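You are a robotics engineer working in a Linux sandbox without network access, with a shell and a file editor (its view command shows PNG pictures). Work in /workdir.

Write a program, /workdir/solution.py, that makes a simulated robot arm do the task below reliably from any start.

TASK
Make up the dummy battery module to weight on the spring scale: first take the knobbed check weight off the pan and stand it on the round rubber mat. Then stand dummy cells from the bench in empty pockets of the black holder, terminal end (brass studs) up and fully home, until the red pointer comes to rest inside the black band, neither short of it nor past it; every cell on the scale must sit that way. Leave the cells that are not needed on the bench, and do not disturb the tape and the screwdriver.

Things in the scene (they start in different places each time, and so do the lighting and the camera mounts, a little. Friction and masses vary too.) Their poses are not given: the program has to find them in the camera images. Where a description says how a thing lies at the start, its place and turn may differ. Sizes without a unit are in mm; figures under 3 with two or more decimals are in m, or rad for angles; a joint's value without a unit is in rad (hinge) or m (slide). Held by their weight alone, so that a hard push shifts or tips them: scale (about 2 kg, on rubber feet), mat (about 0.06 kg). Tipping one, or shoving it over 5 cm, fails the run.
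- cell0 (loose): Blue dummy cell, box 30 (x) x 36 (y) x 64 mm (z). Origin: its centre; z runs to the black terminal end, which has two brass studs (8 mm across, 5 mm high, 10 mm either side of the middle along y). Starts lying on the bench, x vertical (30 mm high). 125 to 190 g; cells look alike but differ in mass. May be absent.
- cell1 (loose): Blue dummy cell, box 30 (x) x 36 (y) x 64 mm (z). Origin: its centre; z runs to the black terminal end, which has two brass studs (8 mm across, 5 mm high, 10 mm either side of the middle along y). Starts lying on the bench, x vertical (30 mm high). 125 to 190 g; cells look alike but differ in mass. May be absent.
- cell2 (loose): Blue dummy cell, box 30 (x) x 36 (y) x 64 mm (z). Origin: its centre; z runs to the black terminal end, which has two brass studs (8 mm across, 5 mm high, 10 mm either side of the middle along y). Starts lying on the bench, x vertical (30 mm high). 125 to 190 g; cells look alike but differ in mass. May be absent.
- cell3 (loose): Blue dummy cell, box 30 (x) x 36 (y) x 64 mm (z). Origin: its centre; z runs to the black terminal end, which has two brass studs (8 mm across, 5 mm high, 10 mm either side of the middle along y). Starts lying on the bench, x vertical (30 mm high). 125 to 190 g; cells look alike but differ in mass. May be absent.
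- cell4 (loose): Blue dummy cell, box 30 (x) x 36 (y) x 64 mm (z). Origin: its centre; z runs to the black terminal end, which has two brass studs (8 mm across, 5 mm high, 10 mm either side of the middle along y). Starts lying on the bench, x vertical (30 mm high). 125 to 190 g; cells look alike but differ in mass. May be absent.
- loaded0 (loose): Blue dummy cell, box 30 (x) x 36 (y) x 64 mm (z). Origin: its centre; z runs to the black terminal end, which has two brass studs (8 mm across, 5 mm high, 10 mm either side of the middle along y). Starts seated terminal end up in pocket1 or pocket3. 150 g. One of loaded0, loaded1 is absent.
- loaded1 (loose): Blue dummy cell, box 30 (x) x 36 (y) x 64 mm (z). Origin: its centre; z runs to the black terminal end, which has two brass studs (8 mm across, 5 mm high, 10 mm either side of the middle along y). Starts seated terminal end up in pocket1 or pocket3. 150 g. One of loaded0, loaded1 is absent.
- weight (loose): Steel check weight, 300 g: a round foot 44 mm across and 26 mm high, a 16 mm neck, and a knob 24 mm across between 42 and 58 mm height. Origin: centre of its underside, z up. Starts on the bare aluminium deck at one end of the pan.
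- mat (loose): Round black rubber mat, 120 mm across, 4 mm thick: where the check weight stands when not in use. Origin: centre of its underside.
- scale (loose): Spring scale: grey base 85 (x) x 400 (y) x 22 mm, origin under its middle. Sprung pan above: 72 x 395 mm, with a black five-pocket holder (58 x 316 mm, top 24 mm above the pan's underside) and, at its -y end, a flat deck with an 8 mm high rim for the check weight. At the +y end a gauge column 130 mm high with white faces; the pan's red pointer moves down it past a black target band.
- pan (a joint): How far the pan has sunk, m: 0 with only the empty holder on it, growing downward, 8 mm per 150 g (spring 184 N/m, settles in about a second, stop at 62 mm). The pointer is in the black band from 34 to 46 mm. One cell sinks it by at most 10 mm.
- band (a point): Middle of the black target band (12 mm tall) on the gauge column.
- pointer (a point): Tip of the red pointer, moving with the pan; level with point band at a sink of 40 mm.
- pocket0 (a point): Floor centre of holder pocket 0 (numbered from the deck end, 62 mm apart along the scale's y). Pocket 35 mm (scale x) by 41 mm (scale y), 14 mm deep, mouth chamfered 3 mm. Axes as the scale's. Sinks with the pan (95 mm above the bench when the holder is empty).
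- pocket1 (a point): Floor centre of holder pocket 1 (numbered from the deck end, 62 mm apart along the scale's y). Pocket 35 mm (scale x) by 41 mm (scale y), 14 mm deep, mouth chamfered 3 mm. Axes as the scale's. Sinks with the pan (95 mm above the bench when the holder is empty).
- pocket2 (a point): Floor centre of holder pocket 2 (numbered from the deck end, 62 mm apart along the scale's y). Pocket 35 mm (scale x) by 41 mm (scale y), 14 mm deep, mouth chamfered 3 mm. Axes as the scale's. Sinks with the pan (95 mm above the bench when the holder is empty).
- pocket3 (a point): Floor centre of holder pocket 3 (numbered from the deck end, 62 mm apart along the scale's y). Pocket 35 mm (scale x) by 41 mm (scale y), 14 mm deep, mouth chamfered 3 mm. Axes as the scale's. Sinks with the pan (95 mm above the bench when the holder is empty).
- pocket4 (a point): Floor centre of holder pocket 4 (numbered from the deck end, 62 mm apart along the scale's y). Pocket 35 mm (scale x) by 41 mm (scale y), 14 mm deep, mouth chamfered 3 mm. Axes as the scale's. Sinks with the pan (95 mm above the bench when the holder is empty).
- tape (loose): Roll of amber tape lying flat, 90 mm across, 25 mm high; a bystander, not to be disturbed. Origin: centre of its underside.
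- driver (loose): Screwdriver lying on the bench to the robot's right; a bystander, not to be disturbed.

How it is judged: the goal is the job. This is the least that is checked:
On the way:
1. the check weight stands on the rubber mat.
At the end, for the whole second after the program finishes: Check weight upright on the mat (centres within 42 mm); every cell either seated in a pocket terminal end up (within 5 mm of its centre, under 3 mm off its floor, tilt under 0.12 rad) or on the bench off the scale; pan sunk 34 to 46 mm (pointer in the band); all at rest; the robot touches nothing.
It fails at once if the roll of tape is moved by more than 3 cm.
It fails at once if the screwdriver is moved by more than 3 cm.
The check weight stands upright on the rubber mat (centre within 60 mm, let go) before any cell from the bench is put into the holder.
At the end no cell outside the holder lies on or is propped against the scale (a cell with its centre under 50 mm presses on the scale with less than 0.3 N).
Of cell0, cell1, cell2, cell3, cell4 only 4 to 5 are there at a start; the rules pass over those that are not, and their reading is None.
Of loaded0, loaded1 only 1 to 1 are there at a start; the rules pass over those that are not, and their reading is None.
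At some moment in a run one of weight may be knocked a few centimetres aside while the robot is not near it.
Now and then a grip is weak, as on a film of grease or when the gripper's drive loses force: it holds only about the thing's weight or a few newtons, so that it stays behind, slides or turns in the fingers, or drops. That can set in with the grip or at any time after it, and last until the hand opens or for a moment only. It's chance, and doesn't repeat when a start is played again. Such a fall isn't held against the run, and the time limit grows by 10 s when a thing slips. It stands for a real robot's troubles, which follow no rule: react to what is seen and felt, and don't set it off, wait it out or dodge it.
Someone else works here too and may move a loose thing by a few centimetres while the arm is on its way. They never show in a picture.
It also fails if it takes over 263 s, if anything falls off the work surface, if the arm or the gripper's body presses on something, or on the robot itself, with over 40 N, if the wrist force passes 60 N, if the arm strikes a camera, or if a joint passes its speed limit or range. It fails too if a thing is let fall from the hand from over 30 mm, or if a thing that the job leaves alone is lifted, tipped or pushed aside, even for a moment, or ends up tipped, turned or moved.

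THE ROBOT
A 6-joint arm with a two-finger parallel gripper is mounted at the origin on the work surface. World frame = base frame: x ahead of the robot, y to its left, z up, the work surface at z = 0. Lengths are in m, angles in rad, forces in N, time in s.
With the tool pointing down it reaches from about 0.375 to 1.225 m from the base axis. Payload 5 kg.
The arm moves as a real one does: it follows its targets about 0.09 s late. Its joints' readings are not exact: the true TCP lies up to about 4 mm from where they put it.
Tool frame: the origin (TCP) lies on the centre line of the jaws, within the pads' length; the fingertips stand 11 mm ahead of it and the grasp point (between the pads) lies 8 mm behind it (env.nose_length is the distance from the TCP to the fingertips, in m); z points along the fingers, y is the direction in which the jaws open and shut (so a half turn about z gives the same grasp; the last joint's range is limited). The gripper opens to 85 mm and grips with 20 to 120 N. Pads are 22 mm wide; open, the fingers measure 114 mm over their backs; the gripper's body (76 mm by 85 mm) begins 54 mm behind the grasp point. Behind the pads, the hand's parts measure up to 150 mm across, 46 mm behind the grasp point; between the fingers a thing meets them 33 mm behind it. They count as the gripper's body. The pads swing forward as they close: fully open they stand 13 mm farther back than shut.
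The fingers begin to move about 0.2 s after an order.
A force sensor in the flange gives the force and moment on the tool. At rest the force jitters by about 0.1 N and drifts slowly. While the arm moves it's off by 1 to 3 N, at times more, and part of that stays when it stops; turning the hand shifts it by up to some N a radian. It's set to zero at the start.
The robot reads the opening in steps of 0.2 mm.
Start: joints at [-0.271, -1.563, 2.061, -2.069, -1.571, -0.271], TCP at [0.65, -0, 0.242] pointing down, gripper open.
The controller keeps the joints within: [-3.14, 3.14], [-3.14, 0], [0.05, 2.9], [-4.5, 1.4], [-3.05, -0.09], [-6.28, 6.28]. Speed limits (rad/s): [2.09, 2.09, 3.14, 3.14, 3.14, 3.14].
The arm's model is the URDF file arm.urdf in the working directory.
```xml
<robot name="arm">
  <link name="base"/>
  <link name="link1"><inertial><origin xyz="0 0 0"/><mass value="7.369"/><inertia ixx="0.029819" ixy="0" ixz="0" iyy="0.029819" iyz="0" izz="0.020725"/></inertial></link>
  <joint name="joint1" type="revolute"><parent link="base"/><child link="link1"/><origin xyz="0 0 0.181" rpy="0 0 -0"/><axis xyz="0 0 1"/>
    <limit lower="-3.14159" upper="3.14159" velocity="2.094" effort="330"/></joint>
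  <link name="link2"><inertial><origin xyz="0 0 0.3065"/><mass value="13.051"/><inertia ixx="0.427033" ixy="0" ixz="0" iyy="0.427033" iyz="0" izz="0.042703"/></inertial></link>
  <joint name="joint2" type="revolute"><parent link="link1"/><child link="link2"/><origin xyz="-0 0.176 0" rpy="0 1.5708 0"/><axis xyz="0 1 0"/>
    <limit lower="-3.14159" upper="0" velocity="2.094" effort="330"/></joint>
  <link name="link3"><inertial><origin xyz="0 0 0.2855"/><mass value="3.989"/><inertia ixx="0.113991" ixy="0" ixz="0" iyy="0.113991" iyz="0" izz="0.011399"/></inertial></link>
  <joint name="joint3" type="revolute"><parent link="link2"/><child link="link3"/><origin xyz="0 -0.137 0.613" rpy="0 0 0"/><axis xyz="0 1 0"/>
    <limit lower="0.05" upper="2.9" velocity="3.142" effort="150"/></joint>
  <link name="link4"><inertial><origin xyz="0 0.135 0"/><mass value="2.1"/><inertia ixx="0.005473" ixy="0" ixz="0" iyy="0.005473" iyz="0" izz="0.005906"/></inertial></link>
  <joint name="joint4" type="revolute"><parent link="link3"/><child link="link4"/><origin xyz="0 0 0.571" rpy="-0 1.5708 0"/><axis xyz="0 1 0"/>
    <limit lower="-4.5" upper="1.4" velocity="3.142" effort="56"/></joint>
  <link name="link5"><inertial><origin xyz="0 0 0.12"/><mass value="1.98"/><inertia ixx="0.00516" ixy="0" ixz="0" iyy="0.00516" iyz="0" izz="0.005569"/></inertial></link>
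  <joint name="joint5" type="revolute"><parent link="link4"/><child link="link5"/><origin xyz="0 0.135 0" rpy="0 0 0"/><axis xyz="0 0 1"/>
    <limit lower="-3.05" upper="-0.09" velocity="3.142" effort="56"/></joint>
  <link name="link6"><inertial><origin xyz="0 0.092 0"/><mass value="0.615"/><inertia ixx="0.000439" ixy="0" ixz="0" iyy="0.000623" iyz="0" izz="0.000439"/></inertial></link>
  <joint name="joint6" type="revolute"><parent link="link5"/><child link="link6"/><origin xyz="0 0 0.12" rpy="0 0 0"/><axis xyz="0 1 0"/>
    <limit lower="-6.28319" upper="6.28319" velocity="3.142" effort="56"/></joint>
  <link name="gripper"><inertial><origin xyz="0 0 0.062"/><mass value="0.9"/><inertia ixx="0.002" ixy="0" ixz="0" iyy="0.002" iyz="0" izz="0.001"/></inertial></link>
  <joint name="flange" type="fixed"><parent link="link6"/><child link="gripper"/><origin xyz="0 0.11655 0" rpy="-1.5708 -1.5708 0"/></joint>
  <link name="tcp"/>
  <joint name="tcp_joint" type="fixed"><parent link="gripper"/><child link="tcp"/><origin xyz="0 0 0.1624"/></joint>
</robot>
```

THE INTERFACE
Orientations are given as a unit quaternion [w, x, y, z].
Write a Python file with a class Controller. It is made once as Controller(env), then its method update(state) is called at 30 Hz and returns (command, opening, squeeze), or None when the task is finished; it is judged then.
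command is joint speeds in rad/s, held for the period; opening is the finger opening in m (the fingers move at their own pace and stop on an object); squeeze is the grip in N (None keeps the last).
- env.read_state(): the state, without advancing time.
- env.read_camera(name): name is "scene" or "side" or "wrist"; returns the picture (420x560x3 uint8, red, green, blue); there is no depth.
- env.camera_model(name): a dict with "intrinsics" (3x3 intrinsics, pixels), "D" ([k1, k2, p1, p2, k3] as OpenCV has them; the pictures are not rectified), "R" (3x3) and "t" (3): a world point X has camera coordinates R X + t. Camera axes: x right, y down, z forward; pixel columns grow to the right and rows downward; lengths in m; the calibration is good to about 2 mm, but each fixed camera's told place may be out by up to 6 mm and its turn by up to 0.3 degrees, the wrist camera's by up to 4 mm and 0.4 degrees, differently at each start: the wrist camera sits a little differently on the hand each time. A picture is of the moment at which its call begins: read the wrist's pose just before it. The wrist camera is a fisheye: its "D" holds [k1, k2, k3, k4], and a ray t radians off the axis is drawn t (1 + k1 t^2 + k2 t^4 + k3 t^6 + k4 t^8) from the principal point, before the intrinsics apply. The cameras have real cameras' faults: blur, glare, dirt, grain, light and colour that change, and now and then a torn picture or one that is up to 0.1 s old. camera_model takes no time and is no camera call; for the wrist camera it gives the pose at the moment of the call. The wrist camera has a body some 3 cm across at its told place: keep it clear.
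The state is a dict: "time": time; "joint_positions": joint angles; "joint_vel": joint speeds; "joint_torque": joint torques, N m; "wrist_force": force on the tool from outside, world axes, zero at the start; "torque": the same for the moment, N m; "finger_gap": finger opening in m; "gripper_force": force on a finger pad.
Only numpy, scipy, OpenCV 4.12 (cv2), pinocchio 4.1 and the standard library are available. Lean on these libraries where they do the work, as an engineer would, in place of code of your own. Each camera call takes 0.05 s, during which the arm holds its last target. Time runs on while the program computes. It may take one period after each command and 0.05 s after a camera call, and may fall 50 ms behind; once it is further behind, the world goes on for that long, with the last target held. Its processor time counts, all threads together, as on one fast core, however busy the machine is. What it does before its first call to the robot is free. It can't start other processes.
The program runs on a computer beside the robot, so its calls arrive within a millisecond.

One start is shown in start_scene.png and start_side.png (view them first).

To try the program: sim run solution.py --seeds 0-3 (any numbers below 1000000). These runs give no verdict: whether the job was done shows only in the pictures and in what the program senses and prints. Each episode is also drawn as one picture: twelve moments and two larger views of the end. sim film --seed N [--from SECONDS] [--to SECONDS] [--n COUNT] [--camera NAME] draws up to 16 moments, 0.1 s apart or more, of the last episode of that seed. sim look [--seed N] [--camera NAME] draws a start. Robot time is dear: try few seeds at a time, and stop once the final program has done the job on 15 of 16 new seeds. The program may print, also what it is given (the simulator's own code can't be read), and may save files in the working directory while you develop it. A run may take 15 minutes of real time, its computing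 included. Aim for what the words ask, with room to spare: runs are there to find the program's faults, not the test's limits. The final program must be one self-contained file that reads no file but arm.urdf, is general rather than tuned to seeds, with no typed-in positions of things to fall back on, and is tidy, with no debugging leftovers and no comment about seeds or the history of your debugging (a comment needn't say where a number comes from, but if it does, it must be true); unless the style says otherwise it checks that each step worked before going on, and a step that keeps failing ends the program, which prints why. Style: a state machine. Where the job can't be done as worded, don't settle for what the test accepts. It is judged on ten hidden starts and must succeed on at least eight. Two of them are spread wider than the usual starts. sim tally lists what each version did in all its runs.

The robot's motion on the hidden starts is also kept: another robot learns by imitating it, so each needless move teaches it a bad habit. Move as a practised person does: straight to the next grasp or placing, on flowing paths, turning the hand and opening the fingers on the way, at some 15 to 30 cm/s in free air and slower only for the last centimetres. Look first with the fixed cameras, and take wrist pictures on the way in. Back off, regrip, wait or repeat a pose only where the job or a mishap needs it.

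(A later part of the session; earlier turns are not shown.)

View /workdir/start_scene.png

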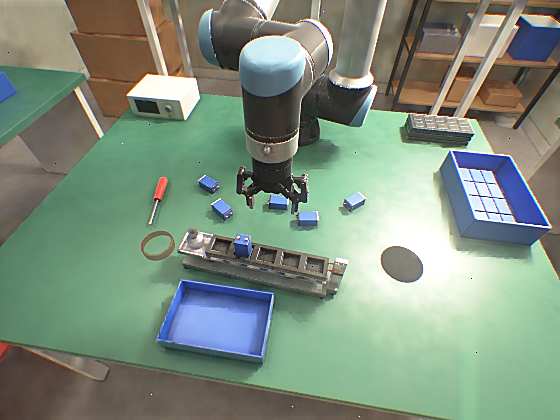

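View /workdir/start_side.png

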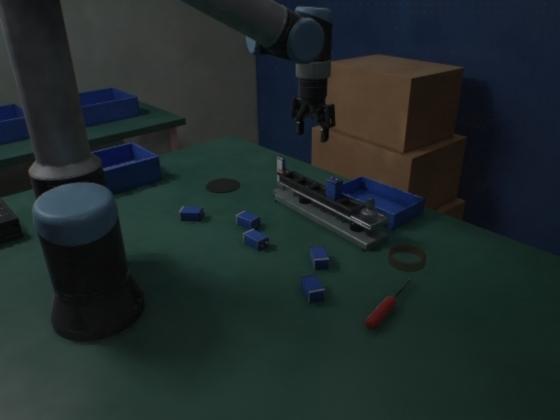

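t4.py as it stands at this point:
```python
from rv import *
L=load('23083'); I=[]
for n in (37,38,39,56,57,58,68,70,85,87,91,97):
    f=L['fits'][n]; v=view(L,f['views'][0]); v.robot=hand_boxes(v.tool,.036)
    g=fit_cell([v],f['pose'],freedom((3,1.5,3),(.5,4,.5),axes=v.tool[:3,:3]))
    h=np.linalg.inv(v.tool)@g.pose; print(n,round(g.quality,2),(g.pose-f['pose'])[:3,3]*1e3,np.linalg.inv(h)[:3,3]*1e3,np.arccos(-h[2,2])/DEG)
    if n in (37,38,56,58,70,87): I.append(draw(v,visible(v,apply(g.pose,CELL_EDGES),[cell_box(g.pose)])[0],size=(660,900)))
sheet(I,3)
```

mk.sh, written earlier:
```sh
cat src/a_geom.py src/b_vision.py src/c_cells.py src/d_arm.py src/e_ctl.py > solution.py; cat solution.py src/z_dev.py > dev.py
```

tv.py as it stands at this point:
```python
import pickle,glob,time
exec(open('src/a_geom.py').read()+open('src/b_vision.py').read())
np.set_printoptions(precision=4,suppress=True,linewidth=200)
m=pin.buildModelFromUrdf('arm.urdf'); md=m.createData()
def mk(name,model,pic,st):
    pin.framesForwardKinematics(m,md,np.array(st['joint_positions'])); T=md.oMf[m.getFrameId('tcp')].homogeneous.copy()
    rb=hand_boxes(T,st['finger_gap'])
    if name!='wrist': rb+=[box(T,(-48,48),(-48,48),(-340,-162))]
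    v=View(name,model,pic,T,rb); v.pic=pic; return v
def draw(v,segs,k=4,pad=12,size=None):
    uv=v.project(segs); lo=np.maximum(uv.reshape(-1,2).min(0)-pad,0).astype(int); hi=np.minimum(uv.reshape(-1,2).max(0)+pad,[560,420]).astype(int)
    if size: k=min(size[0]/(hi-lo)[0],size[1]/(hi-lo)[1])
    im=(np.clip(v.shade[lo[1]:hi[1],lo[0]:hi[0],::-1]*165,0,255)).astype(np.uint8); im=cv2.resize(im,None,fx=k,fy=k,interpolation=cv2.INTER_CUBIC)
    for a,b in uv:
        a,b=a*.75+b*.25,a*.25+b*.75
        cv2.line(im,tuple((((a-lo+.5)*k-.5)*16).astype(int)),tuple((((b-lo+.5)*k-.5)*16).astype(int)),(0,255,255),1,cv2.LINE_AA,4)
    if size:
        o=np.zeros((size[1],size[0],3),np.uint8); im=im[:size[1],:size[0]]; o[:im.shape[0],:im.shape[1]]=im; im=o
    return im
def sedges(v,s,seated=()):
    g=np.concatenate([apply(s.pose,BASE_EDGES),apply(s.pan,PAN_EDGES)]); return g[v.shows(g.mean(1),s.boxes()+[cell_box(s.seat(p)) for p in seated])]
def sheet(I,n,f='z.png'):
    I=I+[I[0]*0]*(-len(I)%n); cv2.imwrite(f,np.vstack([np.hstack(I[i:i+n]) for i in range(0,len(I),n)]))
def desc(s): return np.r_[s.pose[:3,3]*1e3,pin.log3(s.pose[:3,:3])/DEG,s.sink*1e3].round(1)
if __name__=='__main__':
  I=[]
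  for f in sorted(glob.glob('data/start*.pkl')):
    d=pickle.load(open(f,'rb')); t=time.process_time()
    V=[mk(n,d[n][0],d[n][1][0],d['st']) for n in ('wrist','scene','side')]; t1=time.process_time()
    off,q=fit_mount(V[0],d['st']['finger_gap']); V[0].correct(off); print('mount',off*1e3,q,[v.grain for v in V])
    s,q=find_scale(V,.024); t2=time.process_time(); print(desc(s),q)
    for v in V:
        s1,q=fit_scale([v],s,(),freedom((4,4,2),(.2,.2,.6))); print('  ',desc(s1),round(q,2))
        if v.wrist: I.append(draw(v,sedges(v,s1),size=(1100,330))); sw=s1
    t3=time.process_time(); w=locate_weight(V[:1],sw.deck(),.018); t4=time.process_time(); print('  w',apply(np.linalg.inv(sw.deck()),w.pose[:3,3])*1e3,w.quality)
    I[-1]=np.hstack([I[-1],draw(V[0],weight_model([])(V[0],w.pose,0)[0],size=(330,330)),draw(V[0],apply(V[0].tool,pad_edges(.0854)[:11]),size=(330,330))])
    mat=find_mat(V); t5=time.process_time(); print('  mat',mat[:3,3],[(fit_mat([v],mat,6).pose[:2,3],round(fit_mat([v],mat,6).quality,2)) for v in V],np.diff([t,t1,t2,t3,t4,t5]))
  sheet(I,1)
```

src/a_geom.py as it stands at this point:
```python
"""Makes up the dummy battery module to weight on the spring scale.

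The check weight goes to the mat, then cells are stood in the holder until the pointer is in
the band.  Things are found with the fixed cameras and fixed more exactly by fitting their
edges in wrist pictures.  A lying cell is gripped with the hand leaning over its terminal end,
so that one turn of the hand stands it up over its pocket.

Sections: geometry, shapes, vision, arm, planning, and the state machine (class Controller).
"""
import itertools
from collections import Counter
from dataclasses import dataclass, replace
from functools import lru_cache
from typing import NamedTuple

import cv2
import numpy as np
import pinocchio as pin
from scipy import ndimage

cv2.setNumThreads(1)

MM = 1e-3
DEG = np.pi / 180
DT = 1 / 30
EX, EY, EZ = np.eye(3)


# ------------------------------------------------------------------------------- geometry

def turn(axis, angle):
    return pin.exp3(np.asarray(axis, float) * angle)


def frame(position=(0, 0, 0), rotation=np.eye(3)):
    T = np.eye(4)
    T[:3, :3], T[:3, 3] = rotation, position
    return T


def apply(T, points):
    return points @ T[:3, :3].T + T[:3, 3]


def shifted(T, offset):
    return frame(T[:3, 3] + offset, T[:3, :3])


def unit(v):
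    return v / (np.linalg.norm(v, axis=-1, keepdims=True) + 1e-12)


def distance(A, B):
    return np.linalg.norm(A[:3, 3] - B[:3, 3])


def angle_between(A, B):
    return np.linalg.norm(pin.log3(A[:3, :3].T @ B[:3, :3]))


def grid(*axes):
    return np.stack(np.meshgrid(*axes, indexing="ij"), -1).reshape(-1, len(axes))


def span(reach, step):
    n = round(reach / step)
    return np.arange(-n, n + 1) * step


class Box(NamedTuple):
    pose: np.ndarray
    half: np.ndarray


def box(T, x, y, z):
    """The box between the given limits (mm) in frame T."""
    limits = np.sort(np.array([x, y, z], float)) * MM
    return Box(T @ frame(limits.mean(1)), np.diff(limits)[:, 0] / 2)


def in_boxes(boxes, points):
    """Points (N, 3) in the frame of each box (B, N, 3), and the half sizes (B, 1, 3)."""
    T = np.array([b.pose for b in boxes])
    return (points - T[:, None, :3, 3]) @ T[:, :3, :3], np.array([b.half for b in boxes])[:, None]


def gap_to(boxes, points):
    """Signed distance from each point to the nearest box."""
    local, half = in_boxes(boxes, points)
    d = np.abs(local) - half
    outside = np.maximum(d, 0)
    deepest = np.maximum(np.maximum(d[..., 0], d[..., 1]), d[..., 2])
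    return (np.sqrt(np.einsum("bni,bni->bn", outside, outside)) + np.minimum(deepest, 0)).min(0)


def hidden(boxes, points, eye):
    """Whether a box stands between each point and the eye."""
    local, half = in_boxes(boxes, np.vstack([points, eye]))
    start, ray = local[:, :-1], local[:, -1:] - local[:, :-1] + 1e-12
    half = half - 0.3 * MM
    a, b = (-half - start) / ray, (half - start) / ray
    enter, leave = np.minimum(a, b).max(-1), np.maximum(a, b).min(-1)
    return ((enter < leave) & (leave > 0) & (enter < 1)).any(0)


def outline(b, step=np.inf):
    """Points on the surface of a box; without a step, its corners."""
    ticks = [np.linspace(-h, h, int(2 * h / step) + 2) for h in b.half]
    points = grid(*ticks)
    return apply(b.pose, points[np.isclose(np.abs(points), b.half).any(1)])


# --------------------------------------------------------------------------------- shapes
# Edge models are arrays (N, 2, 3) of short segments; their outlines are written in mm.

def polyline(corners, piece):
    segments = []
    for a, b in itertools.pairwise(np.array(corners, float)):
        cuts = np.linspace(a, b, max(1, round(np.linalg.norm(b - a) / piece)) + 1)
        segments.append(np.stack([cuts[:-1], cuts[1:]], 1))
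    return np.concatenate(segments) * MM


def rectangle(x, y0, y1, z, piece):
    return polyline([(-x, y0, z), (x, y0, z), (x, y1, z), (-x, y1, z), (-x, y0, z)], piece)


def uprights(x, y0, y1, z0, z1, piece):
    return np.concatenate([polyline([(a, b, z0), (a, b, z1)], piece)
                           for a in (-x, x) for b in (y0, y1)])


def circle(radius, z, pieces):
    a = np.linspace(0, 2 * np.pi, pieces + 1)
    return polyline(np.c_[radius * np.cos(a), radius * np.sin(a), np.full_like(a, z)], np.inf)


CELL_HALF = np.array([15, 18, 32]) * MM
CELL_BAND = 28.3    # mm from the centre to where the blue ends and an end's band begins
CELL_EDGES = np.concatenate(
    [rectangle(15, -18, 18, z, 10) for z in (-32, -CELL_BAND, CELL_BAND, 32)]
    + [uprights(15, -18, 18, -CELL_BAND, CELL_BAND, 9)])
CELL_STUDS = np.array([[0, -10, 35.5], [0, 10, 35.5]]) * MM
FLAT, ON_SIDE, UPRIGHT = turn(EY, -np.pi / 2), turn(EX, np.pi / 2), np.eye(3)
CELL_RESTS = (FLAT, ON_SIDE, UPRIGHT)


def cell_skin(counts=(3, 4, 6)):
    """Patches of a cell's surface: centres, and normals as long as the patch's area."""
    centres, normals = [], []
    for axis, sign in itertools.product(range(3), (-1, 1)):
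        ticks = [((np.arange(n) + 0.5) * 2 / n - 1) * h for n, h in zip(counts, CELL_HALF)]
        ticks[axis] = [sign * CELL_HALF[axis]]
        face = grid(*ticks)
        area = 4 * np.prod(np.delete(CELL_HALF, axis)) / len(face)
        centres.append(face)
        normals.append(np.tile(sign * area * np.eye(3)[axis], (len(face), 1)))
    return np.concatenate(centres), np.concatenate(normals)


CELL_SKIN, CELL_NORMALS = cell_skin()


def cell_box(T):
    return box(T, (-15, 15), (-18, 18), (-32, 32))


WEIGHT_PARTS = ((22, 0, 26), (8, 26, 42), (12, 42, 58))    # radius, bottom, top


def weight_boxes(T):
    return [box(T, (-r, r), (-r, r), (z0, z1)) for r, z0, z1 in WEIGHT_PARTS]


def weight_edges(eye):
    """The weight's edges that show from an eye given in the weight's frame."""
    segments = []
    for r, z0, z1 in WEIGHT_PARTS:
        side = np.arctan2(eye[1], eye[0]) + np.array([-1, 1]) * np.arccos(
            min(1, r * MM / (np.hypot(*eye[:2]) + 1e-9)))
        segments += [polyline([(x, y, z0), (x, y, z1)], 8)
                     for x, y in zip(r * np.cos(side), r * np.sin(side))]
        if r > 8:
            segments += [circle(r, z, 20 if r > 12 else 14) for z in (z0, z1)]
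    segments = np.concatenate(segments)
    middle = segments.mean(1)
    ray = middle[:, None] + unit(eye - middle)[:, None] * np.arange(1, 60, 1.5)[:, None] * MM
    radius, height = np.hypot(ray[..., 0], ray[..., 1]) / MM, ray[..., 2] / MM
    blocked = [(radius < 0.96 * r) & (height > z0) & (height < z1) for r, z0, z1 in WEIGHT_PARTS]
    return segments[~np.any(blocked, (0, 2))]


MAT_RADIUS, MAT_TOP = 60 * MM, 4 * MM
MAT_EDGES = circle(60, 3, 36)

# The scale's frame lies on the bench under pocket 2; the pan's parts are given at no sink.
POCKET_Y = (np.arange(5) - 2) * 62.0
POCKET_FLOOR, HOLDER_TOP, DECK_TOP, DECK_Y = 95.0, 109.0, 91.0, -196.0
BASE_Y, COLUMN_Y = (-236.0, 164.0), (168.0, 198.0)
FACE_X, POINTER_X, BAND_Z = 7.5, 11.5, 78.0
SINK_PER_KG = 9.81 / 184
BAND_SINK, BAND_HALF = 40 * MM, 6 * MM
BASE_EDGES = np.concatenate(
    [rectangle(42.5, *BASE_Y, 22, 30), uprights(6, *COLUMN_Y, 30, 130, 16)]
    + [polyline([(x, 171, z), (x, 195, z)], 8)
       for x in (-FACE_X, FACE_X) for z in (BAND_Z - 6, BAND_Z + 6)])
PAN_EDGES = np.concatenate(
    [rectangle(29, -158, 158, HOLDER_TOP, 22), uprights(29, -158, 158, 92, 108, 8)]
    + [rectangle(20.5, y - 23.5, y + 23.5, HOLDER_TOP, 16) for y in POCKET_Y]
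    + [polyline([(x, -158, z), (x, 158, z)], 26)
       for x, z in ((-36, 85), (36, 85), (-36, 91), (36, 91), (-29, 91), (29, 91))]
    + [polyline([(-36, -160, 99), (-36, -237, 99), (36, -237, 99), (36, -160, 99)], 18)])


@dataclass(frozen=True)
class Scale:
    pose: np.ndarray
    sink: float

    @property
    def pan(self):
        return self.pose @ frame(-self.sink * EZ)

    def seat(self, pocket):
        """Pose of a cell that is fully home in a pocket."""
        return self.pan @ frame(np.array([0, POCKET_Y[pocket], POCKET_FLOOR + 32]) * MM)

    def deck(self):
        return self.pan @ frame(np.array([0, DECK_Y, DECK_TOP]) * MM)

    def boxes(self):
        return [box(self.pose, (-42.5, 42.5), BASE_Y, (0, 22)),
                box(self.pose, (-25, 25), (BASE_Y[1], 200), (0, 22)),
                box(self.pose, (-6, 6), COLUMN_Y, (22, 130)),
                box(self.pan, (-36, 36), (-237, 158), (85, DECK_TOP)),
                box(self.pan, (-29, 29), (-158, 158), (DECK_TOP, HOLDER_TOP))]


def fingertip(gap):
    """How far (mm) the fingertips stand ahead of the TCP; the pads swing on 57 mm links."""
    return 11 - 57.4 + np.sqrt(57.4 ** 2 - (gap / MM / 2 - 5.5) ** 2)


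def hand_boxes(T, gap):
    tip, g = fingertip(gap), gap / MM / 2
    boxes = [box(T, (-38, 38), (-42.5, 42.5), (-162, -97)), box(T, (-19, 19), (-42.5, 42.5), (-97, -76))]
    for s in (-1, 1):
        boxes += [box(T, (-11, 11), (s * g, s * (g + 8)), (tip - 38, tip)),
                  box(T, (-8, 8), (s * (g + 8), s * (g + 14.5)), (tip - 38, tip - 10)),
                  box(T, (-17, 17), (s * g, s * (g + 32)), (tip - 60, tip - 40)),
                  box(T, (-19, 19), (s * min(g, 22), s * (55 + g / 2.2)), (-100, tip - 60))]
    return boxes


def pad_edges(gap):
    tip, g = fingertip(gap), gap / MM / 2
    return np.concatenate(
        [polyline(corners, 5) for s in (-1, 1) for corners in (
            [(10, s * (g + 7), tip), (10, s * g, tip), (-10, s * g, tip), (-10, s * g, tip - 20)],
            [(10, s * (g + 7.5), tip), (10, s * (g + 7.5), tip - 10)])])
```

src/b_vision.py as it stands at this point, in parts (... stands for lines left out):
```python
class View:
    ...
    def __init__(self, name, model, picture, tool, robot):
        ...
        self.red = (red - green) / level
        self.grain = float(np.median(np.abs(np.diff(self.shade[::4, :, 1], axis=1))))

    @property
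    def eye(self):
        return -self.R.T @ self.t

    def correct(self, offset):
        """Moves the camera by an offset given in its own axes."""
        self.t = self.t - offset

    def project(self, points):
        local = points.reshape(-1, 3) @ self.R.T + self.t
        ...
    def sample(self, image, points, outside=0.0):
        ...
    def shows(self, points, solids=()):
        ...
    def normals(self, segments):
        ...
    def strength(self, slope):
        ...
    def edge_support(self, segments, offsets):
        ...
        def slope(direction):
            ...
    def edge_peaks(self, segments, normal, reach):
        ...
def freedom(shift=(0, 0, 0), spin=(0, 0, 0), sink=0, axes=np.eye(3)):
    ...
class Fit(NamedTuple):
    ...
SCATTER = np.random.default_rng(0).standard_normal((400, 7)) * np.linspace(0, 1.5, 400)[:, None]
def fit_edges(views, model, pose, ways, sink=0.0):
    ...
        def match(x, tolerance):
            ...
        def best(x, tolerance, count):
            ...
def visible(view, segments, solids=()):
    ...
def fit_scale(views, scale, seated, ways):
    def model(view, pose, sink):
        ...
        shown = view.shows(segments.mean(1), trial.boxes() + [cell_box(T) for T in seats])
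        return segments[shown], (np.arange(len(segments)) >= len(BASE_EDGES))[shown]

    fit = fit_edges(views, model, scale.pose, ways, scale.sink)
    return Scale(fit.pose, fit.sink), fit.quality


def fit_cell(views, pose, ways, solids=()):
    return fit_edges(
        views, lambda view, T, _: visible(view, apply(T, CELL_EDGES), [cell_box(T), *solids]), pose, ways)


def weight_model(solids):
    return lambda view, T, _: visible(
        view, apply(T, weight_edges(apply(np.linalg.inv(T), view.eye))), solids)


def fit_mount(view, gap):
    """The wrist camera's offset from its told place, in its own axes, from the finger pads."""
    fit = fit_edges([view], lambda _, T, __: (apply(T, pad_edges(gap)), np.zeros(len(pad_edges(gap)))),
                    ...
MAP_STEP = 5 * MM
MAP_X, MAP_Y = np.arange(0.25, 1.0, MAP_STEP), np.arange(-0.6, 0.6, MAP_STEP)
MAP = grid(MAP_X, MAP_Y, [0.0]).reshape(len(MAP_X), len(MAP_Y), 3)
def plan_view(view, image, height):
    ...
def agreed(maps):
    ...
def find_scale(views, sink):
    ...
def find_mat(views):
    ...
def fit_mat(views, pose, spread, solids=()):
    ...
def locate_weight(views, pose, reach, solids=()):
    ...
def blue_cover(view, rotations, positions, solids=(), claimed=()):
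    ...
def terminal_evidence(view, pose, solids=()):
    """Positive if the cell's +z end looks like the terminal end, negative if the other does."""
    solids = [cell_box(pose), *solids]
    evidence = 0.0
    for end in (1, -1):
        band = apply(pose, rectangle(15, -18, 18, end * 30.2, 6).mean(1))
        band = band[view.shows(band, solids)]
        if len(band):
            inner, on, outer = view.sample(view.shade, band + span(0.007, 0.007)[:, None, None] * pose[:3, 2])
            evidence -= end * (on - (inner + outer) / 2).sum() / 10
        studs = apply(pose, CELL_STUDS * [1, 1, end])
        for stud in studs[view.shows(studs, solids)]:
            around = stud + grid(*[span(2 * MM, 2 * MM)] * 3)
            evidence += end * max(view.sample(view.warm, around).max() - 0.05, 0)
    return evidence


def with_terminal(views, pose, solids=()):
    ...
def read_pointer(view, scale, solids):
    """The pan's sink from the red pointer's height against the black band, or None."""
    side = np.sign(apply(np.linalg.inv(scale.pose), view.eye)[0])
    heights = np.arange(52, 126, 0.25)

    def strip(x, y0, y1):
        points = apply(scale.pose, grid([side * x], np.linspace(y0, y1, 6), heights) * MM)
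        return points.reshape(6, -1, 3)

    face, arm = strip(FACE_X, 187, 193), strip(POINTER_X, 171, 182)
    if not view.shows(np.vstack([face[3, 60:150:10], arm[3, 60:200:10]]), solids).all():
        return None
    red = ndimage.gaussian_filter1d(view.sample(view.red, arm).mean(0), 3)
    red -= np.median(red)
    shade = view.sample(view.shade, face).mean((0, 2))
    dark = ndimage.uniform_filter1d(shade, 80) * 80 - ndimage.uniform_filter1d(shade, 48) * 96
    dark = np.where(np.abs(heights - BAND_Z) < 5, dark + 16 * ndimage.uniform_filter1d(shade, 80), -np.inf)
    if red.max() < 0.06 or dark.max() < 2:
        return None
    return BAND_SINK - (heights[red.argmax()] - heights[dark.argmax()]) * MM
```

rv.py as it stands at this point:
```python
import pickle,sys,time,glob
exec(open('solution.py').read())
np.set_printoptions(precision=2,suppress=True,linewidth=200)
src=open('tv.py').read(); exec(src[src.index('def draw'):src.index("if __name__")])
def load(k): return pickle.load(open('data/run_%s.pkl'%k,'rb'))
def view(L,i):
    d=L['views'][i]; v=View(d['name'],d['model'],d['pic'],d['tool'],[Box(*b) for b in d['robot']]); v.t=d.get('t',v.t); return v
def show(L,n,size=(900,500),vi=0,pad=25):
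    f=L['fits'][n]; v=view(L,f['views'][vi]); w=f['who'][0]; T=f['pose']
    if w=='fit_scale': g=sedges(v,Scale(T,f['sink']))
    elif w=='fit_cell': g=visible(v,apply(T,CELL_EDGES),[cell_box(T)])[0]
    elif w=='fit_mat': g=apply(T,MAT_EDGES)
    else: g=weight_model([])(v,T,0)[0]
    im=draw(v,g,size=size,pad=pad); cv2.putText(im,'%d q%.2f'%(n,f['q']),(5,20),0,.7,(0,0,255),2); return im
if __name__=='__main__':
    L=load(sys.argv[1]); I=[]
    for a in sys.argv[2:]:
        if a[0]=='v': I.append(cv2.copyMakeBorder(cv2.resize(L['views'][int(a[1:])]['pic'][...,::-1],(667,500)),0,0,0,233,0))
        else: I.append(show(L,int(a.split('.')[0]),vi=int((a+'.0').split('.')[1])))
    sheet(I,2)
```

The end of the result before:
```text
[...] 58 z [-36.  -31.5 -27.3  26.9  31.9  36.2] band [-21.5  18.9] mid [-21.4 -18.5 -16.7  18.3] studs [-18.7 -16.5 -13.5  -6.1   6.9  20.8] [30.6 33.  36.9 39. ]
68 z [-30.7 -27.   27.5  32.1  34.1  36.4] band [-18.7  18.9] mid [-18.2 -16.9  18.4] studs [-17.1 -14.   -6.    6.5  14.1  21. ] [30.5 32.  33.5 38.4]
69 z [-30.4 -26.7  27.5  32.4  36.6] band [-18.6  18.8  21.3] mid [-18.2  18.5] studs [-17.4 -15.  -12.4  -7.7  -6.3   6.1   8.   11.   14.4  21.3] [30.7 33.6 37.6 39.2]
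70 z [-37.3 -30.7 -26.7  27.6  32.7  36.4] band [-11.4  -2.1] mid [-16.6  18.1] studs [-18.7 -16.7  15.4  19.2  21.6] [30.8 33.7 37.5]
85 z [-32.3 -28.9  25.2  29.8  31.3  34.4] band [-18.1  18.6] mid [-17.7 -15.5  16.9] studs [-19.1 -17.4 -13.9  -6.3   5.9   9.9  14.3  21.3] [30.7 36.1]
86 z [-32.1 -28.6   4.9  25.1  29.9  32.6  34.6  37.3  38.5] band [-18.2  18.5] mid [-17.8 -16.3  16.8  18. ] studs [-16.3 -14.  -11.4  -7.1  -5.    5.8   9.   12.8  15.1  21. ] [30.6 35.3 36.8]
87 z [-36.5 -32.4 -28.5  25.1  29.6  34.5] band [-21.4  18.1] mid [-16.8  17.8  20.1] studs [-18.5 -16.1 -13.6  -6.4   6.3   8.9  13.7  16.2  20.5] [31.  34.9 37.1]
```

```bash
cd /workdir; python3 - <<'E'
s=open('src/a_geom.py').read()
a=s.index("CELL_BAND = "); b=s.index("CELL_STUDS =")
s=s[:a]+'''WHITE_BAND, BLACK_BAND = (-32, -28), (26, 31)    # they stand a little proud of the blue case
CELL_BANDS = np.concatenate(
    [rectangle(15.3, -18.3, 18.3, z, 9) for z in WHITE_BAND + BLACK_BAND]
    + [uprights(15.3, -18.3, 18.3, *band, 9) for band in (WHITE_BAND, BLACK_BAND)])
CASE_ROUNDING = 1.5 * MM
CASE_EDGES = np.concatenate([uprights(13.5, -16.5, 16.5, -27, 25, 13), rectangle(13.5, -16.5, 16.5, 30.5, 9)])
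'''+s[b:]
s=s.replace('''def cell_skin(''','''def cell_edges(eye):
    """A cell's edges for an eye given in its frame; where the rounded ones show depends on it."""
    middle = CASE_EDGES.mean(1)
    faces = np.sign(middle) * np.isclose(np.abs(middle), CELL_HALF - CASE_ROUNDING)
    facing = faces * (eye - middle)
    both = (facing >= 0).all(1)
    across = np.abs(facing).sum(1, keepdims=True) - np.abs(facing)
    outward = unit(faces * np.where(both[:, None], 1, across))
    shown = (facing > 0).any(1) & ~(both & (faces[:, 2] > 0))
    case = (CASE_EDGES + CASE_ROUNDING * outward[:, None])[shown]
    side = 4 * MM * unit(np.cross(eye, EZ))
    studs = [[stud + s * side - 2.5 * MM * EZ, stud + s * side + 1.5 * MM * EZ]
             for stud in CELL_STUDS for s in (-1, 1)]
    return np.concatenate([CELL_BANDS, case, studs])


def cell_skin(''')
s=s.replace("half = half - 0.3 * MM","half = half - 0.5 * MM")
open('src/a_geom.py','w').write(s)
s=open('src/b_vision.py').read()
a=s.index("def fit_cell("); b=s.index("def weight_model")
s=s[:a]+'''def fit_cell(views, pose, ways, solids=()):
    def model(view, T, _):
        return visible(view, apply(T, cell_edges(view.eye_in(T))), [cell_box(T), *solids])

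    return fit_edges(views, model, pose, ways)


'''+s[b:]
s=s.replace("apply(np.linalg.inv(T), view.eye)","view.eye_in(T)").replace("apply(np.linalg.inv(scale.pose), view.eye)","view.eye_in(scale.pose)")
s=s.replace("    def correct(self","    def eye_in(self, T):\n        return (self.eye - T[:3, 3]) @ T[:3, :3]\n\n    def correct(self")
s=s.replace("end * 30.2","end * 29.3")
open('src/b_vision.py','w').write(s)
s=open('rv.py').read().replace("apply(T,CELL_EDGES)","apply(T,cell_edges(v.eye_in(T)))"); open('rv.py','w').write(s)
E
sh mk.sh; cat > t4.py <<'E'
from rv import *
L=load('23083'); I=[]
for n in (37,38,39,41,56,57,58,60,62,68,69,70,85,86,87,91,97):
    f=L['fits'][n]; v=view(L,f['views'][0]); v.robot=hand_boxes(v.tool,.036)
    T=v.tool@np.linalg.inv(tool_over(np.array([7,0,12])*MM,EX,45*DEG))
    g=fit_cell([v],T,freedom((3,1.5,3),(.5,2.5,.5),axes=v.tool[:3,:3]))
    h=np.linalg.inv(v.tool)@g.pose; print(n,round(g.quality,2),np.linalg.inv(h)[:3,3]*1e3,round(np.arccos(-h[2,2])/DEG,1),'bottom',apply(np.linalg.inv(T)@g.pose,-.032*EZ)*1e3)
    if n in (37,38,56,58,70,87): I.append(draw(v,visible(v,apply(g.pose,cell_edges(v.eye_in(g.pose))),[cell_box(g.pose)])[0],size=(500,700)))
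sheet(I,3)
E
python3 t4.py
cat > cal.py <<'E'
from rv import *
from scipy.optimize import least_squares
G0=dict(bx=42.5,bz=22,by0=-236,by1=164,bb=4,cx=6,cy0=168,cy1=198,fx=7.5,bl=72,bh=84,hx=29,hy=158,mx=20.5,my=23.5,px=36,p0=85,p1=91,hb=91,ry=-237,rz=99)
def model(g):
    g=type('G',(),g)
    def pl(a,b,n): 
        c=np.linspace(a,b,n+1)*MM; return np.stack([c[:-1],c[1:]],1)
    def rect(x,y0,y1,z,n,m): return np.concatenate([pl((-x,y0,z),(-x,y1,z),n),pl((x,y0,z),(x,y1,z),n),pl((-x,y0,z),(x,y0,z),m),pl((-x,y1,z),(x,y1,z),m)])
    B={'base':rect(g.bx,g.by0,g.by1,g.bz,13,3),'bb':np.concatenate([pl((x,g.by0,g.bb),(x,g.by1,g.bb),13) for x in(-42.5,42.5)]),'col':np.concatenate([pl((x,y,30),(x,y,130),6) for x in(-g.cx,g.cx) for y in(g.cy0,g.cy1)]),'band':np.concatenate([pl((x,171,z),(x,195,z),3) for x in(-g.fx,g.fx) for z in(g.bl,g.bh)])}
    P={'hold':rect(g.hx,-g.hy,g.hy,109,14,3),'hup':np.concatenate([pl((x,y,92),(x,y,108),2) for x in(-g.hx,g.hx) for y in(-g.hy,g.hy)]),'mouth':np.concatenate([rect(g.mx,y-g.my,y+g.my,109,3,3) for y in POCKET_Y])}
    for k,x,z in (('p0',g.px,g.p0),('p1',g.px,g.p1),('hb',g.hx,g.hb)): P[k]=np.concatenate([pl((s*x,-158,z),(s*x,158,z),12) for s in(-1,1)])
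    P['rim']=np.concatenate([pl((-36,-160,g.rz),(-36,g.ry,g.rz),4),pl((36,-160,g.rz),(36,g.ry,g.rz),4),pl((-36,g.ry,g.rz),(36,g.ry,g.rz),4)])
    A={**B,**P}; return np.concatenate(list(A.values())),np.concatenate([[k]*len(v) for k,v in A.items()]),np.concatenate([[k in P]*len(v) for k,v in A.items()])
def run(items,G0=G0):
  g=np.array(list(G0.values()),float); X=np.zeros((len(items),7))
  def place(S,ride,it,x):
    T=it['T']; T=frame(T[:3,3]+x[:3]*MM,pin.exp3(x[3:6]*DEG)@T[:3,:3]); s=it['sink']+x[6]*MM
    return apply(T,S-ride[:,None,None]*s*EZ),Scale(T,s)
  for rnd in range(5):
    S,names,ride=model(dict(zip(G0,g))); obs=[]
    for it,x in zip(items,X):
        v=it['v']; W,sc=place(S,ride,it,x); bx=[Box(b.pose,b.half-1.2*MM) for b in sc.boxes()]
        m=v.shows(W.mean(1),bx+[cell_box(sc.seat(p)) for p in it['seated']]); n,l=v.normals(W); m&=l>3
        pl,cr=v.edge_peaks(W[m],n[m],5); d=pl[:,10]; w=cr[:,10]*np.minimum(l[m]/10,1)*(abs(d)<(4 if rnd<2 else 2.5))
        obs.append((m,n[m],(v.project(W[m].mean(1))*n[m]).sum(1)+d,np.sqrt(w)))
    def res(p):
        S,_,ride=model(dict(zip(G0,p[:len(g)]))); r=[]
        for it,x,(m,n,o,w) in zip(items,p[len(g):].reshape(-1,7),obs):
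            r+=[w*((it['v'].project(place(S,ride,it,x)[0][m].mean(1))*n).sum(1)-o),x/[4,4,4,.3,.3,.5,it['ss']]*.5]
        return np.concatenate(r+[(p[:len(g)]-list(G0.values()))/3])
    s=least_squares(res,np.r_[g,X.ravel()],loss='cauchy',f_scale=.7,max_nfev=6); g=s.x[:len(g)]; X=s.x[len(g):].reshape(-1,7)
  print({k:round(float(a),1) for k,a in zip(G0,g)})
  for it,x in zip(items,X): print(desc(place(S,ride,it,x)[1]))
  for k in dict.fromkeys(names): print(k,np.round(np.mean(np.concatenate([o[3][names[o[0]]==k] for o in obs])**2),2),end='; ')
if __name__=='__main__':
  L=load('23083'); items=[]
  for n,sink,seated in ((9,.024,[1]),(40,.008,[1]),(44,.008,[1]),(52,None,[1,0]),(59,None,[1,0]),(71,None,[1,0]),(82-1,None,[1,0,3]),(88,None,[1,0,3]),(105,None,[1,0,3]),(108,None,[1,0,3])):
    f=L['fits'][n]; v=view(L,f['views'][0]); T=f['pose']
    if sink: T=shifted(T,(sink-f['sink'])*EZ)
    items.append(dict(v=v,T=T,sink=sink or f['sink'],ss=.01 if sink else 3,seated=seated))
  run(items)
E
OMP_NUM_THREADS=1 python3 cal.py
```

View /workdir/z.png

```text
37 0.77 [ 6.85 -0.02 11.81] 45.5 bottom [  0.55   0.05 -31.87]
38 0.83 [ 7.35  0.   12.16] 44.5 bottom [ -0.74  -0.03 -32.09]
39 0.79 [ 7.39  0.1  12.22] 45.0 bottom [ -0.37  -0.15 -32.22]
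41 0.8 [ 7.4   0.1  12.22] 45.0 bottom [ -0.43  -0.13 -32.22]
56 0.79 [ 9.13 -0.14 11.92] 47.6 bottom [ -0.13   0.05 -32.29]
57 0.86 [ 6.06 -0.11 10.79] 44.9 bottom [  0.9    0.19 -30.79]
58 0.79 [ 6.43  0.08 10.96] 45.0 bottom [  0.54  -0.06 -30.96]
60 0.8 [ 6.34  0.11 10.93] 44.9 bottom [  0.56  -0.08 -30.91]
62 0.73 [ 6.92  0.21 10.95] 44.7 bottom [ -0.17  -0.33 -30.91]
68 0.81 [ 6.93 -0.06 10.64] 45.2 bottom [  0.23   0.02 -30.66]
69 0.85 [ 6.74 -0.06 10.34] 44.7 bottom [  0.06   0.08 -30.3 ]
70 0.81 [ 7.78 -0.12 10.72] 46.3 bottom [  0.22   0.25 -30.89]
85 0.76 [ 8.75 -0.01 13.3 ] 45.3 bottom [ -1.54   0.08 -33.33]
86 0.77 [ 7.99 -0.02 12.87] 44.8 bottom [ -1.16   0.12 -32.84]
87 0.79 [ 8.37  0.15 13.1 ] 44.8 bottom [ -1.51  -0.14 -33.08]
91 0.8 [ 8.4   0.09 13.1 ] 44.9 bottom [ -1.48  -0.05 -33.09]
97 0.79 [ 8.3   0.1  13.11] 44.9 bottom [ -1.37  -0.06 -33.1 ]
{'bx': 43.2, 'bz': 23.1, 'by0': -230.5, 'by1': 166.3, 'bb': 1.1, 'cx': 6.2, 'cy0': 170.9, 'cy1': 197.4, 'fx': 8.3, 'bl': 72.4, 'bh': 86.8, 'hx': 28.7, 'hy': 157.7, 'mx': 17.8, 'my': 22.8, 'px': 35.9, 'p0': 86.3, 'p1': 92.9, 'hb': 91.7, 'ry': -233.8, 'rz': 98.7}
[646.1 -44.7   2.4  -0.2   0.8  -6.   24. ]
[643.6 -45.9   0.5  -0.6   0.1  -6.5   8. ]
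[643.6 -45.9   0.5  -0.6   0.   -6.5   8. ]
[643.4 -45.7  -0.2  -0.6  -0.1  -6.6  16.8]
[644.7 -45.2   0.2  -0.4  -0.1  -6.5  16.6]
[644.8 -45.3   0.5  -0.2  -0.2  -6.3  16.6]
[644.1 -45.2   0.5  -0.3  -0.1  -6.4  26. ]
[645.4 -44.2  -0.2  -0.3   0.4  -6.5  26.5]
[645.9 -44.3   0.6  -0.1  -0.3  -6.2  26.2]
[647.2 -45.4   3.   -0.3  -1.8  -6.3  26.8]
base 0.95; bb 0.89; col 0.78; band 0.56; hold 0.89; hup 0.65; mouth 0.84; p0 0.89; p1 0.71; hb 0.97; rim 0.92;
```

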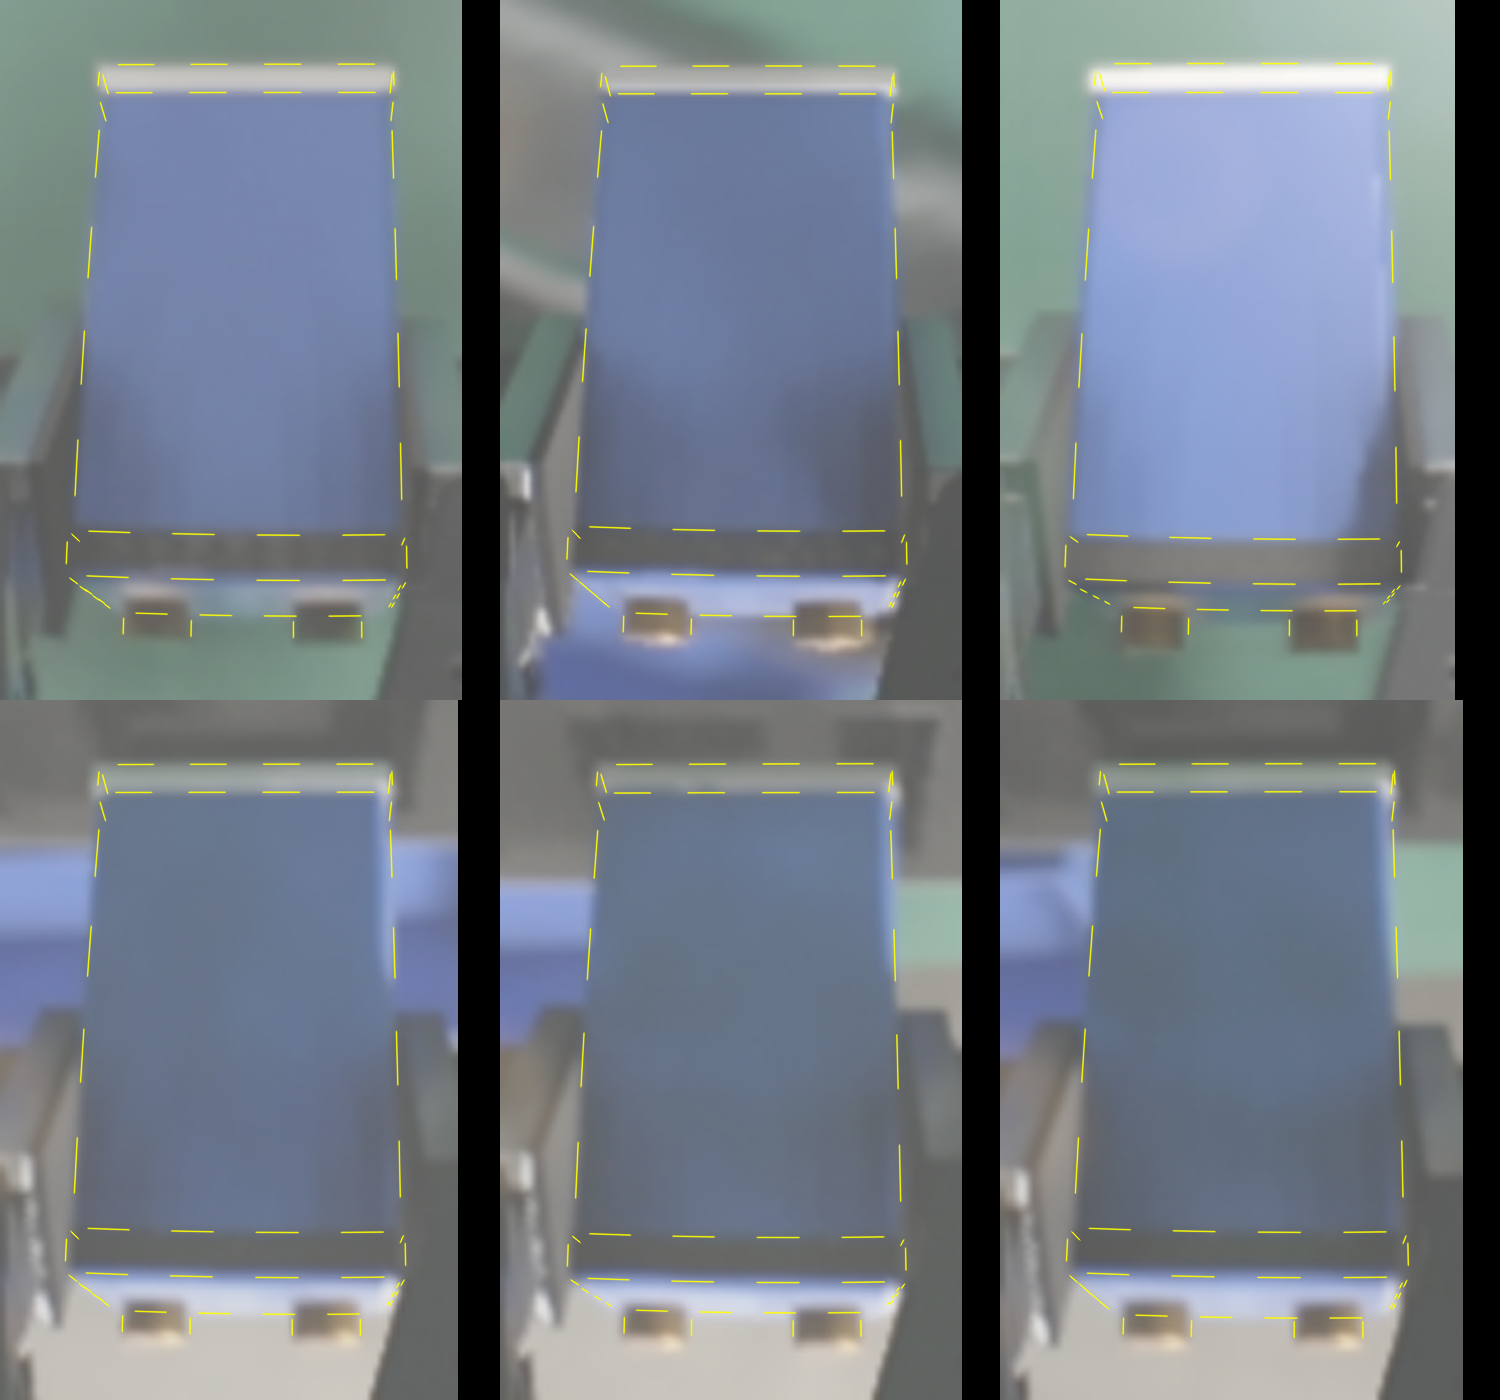

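```bash
cd /workdir; cat > t6.py <<'E'
from rv import *
L=load('23083'); I=[]
for n in (105,71,9):
    f=L['fits'][n]; v=view(L,f['views'][0]); g=sedges(v,Scale(f['pose'],f['sink']))
    u=v.project(g.mean(1))[:,0]; m=np.median(u)
    I+=[draw(v,g[u<m],size=(1000,620)),draw(v,g[u>m],size=(1000,620))]
sheet(I,2)
E
python3 t6.py
```

View /workdir/z.png

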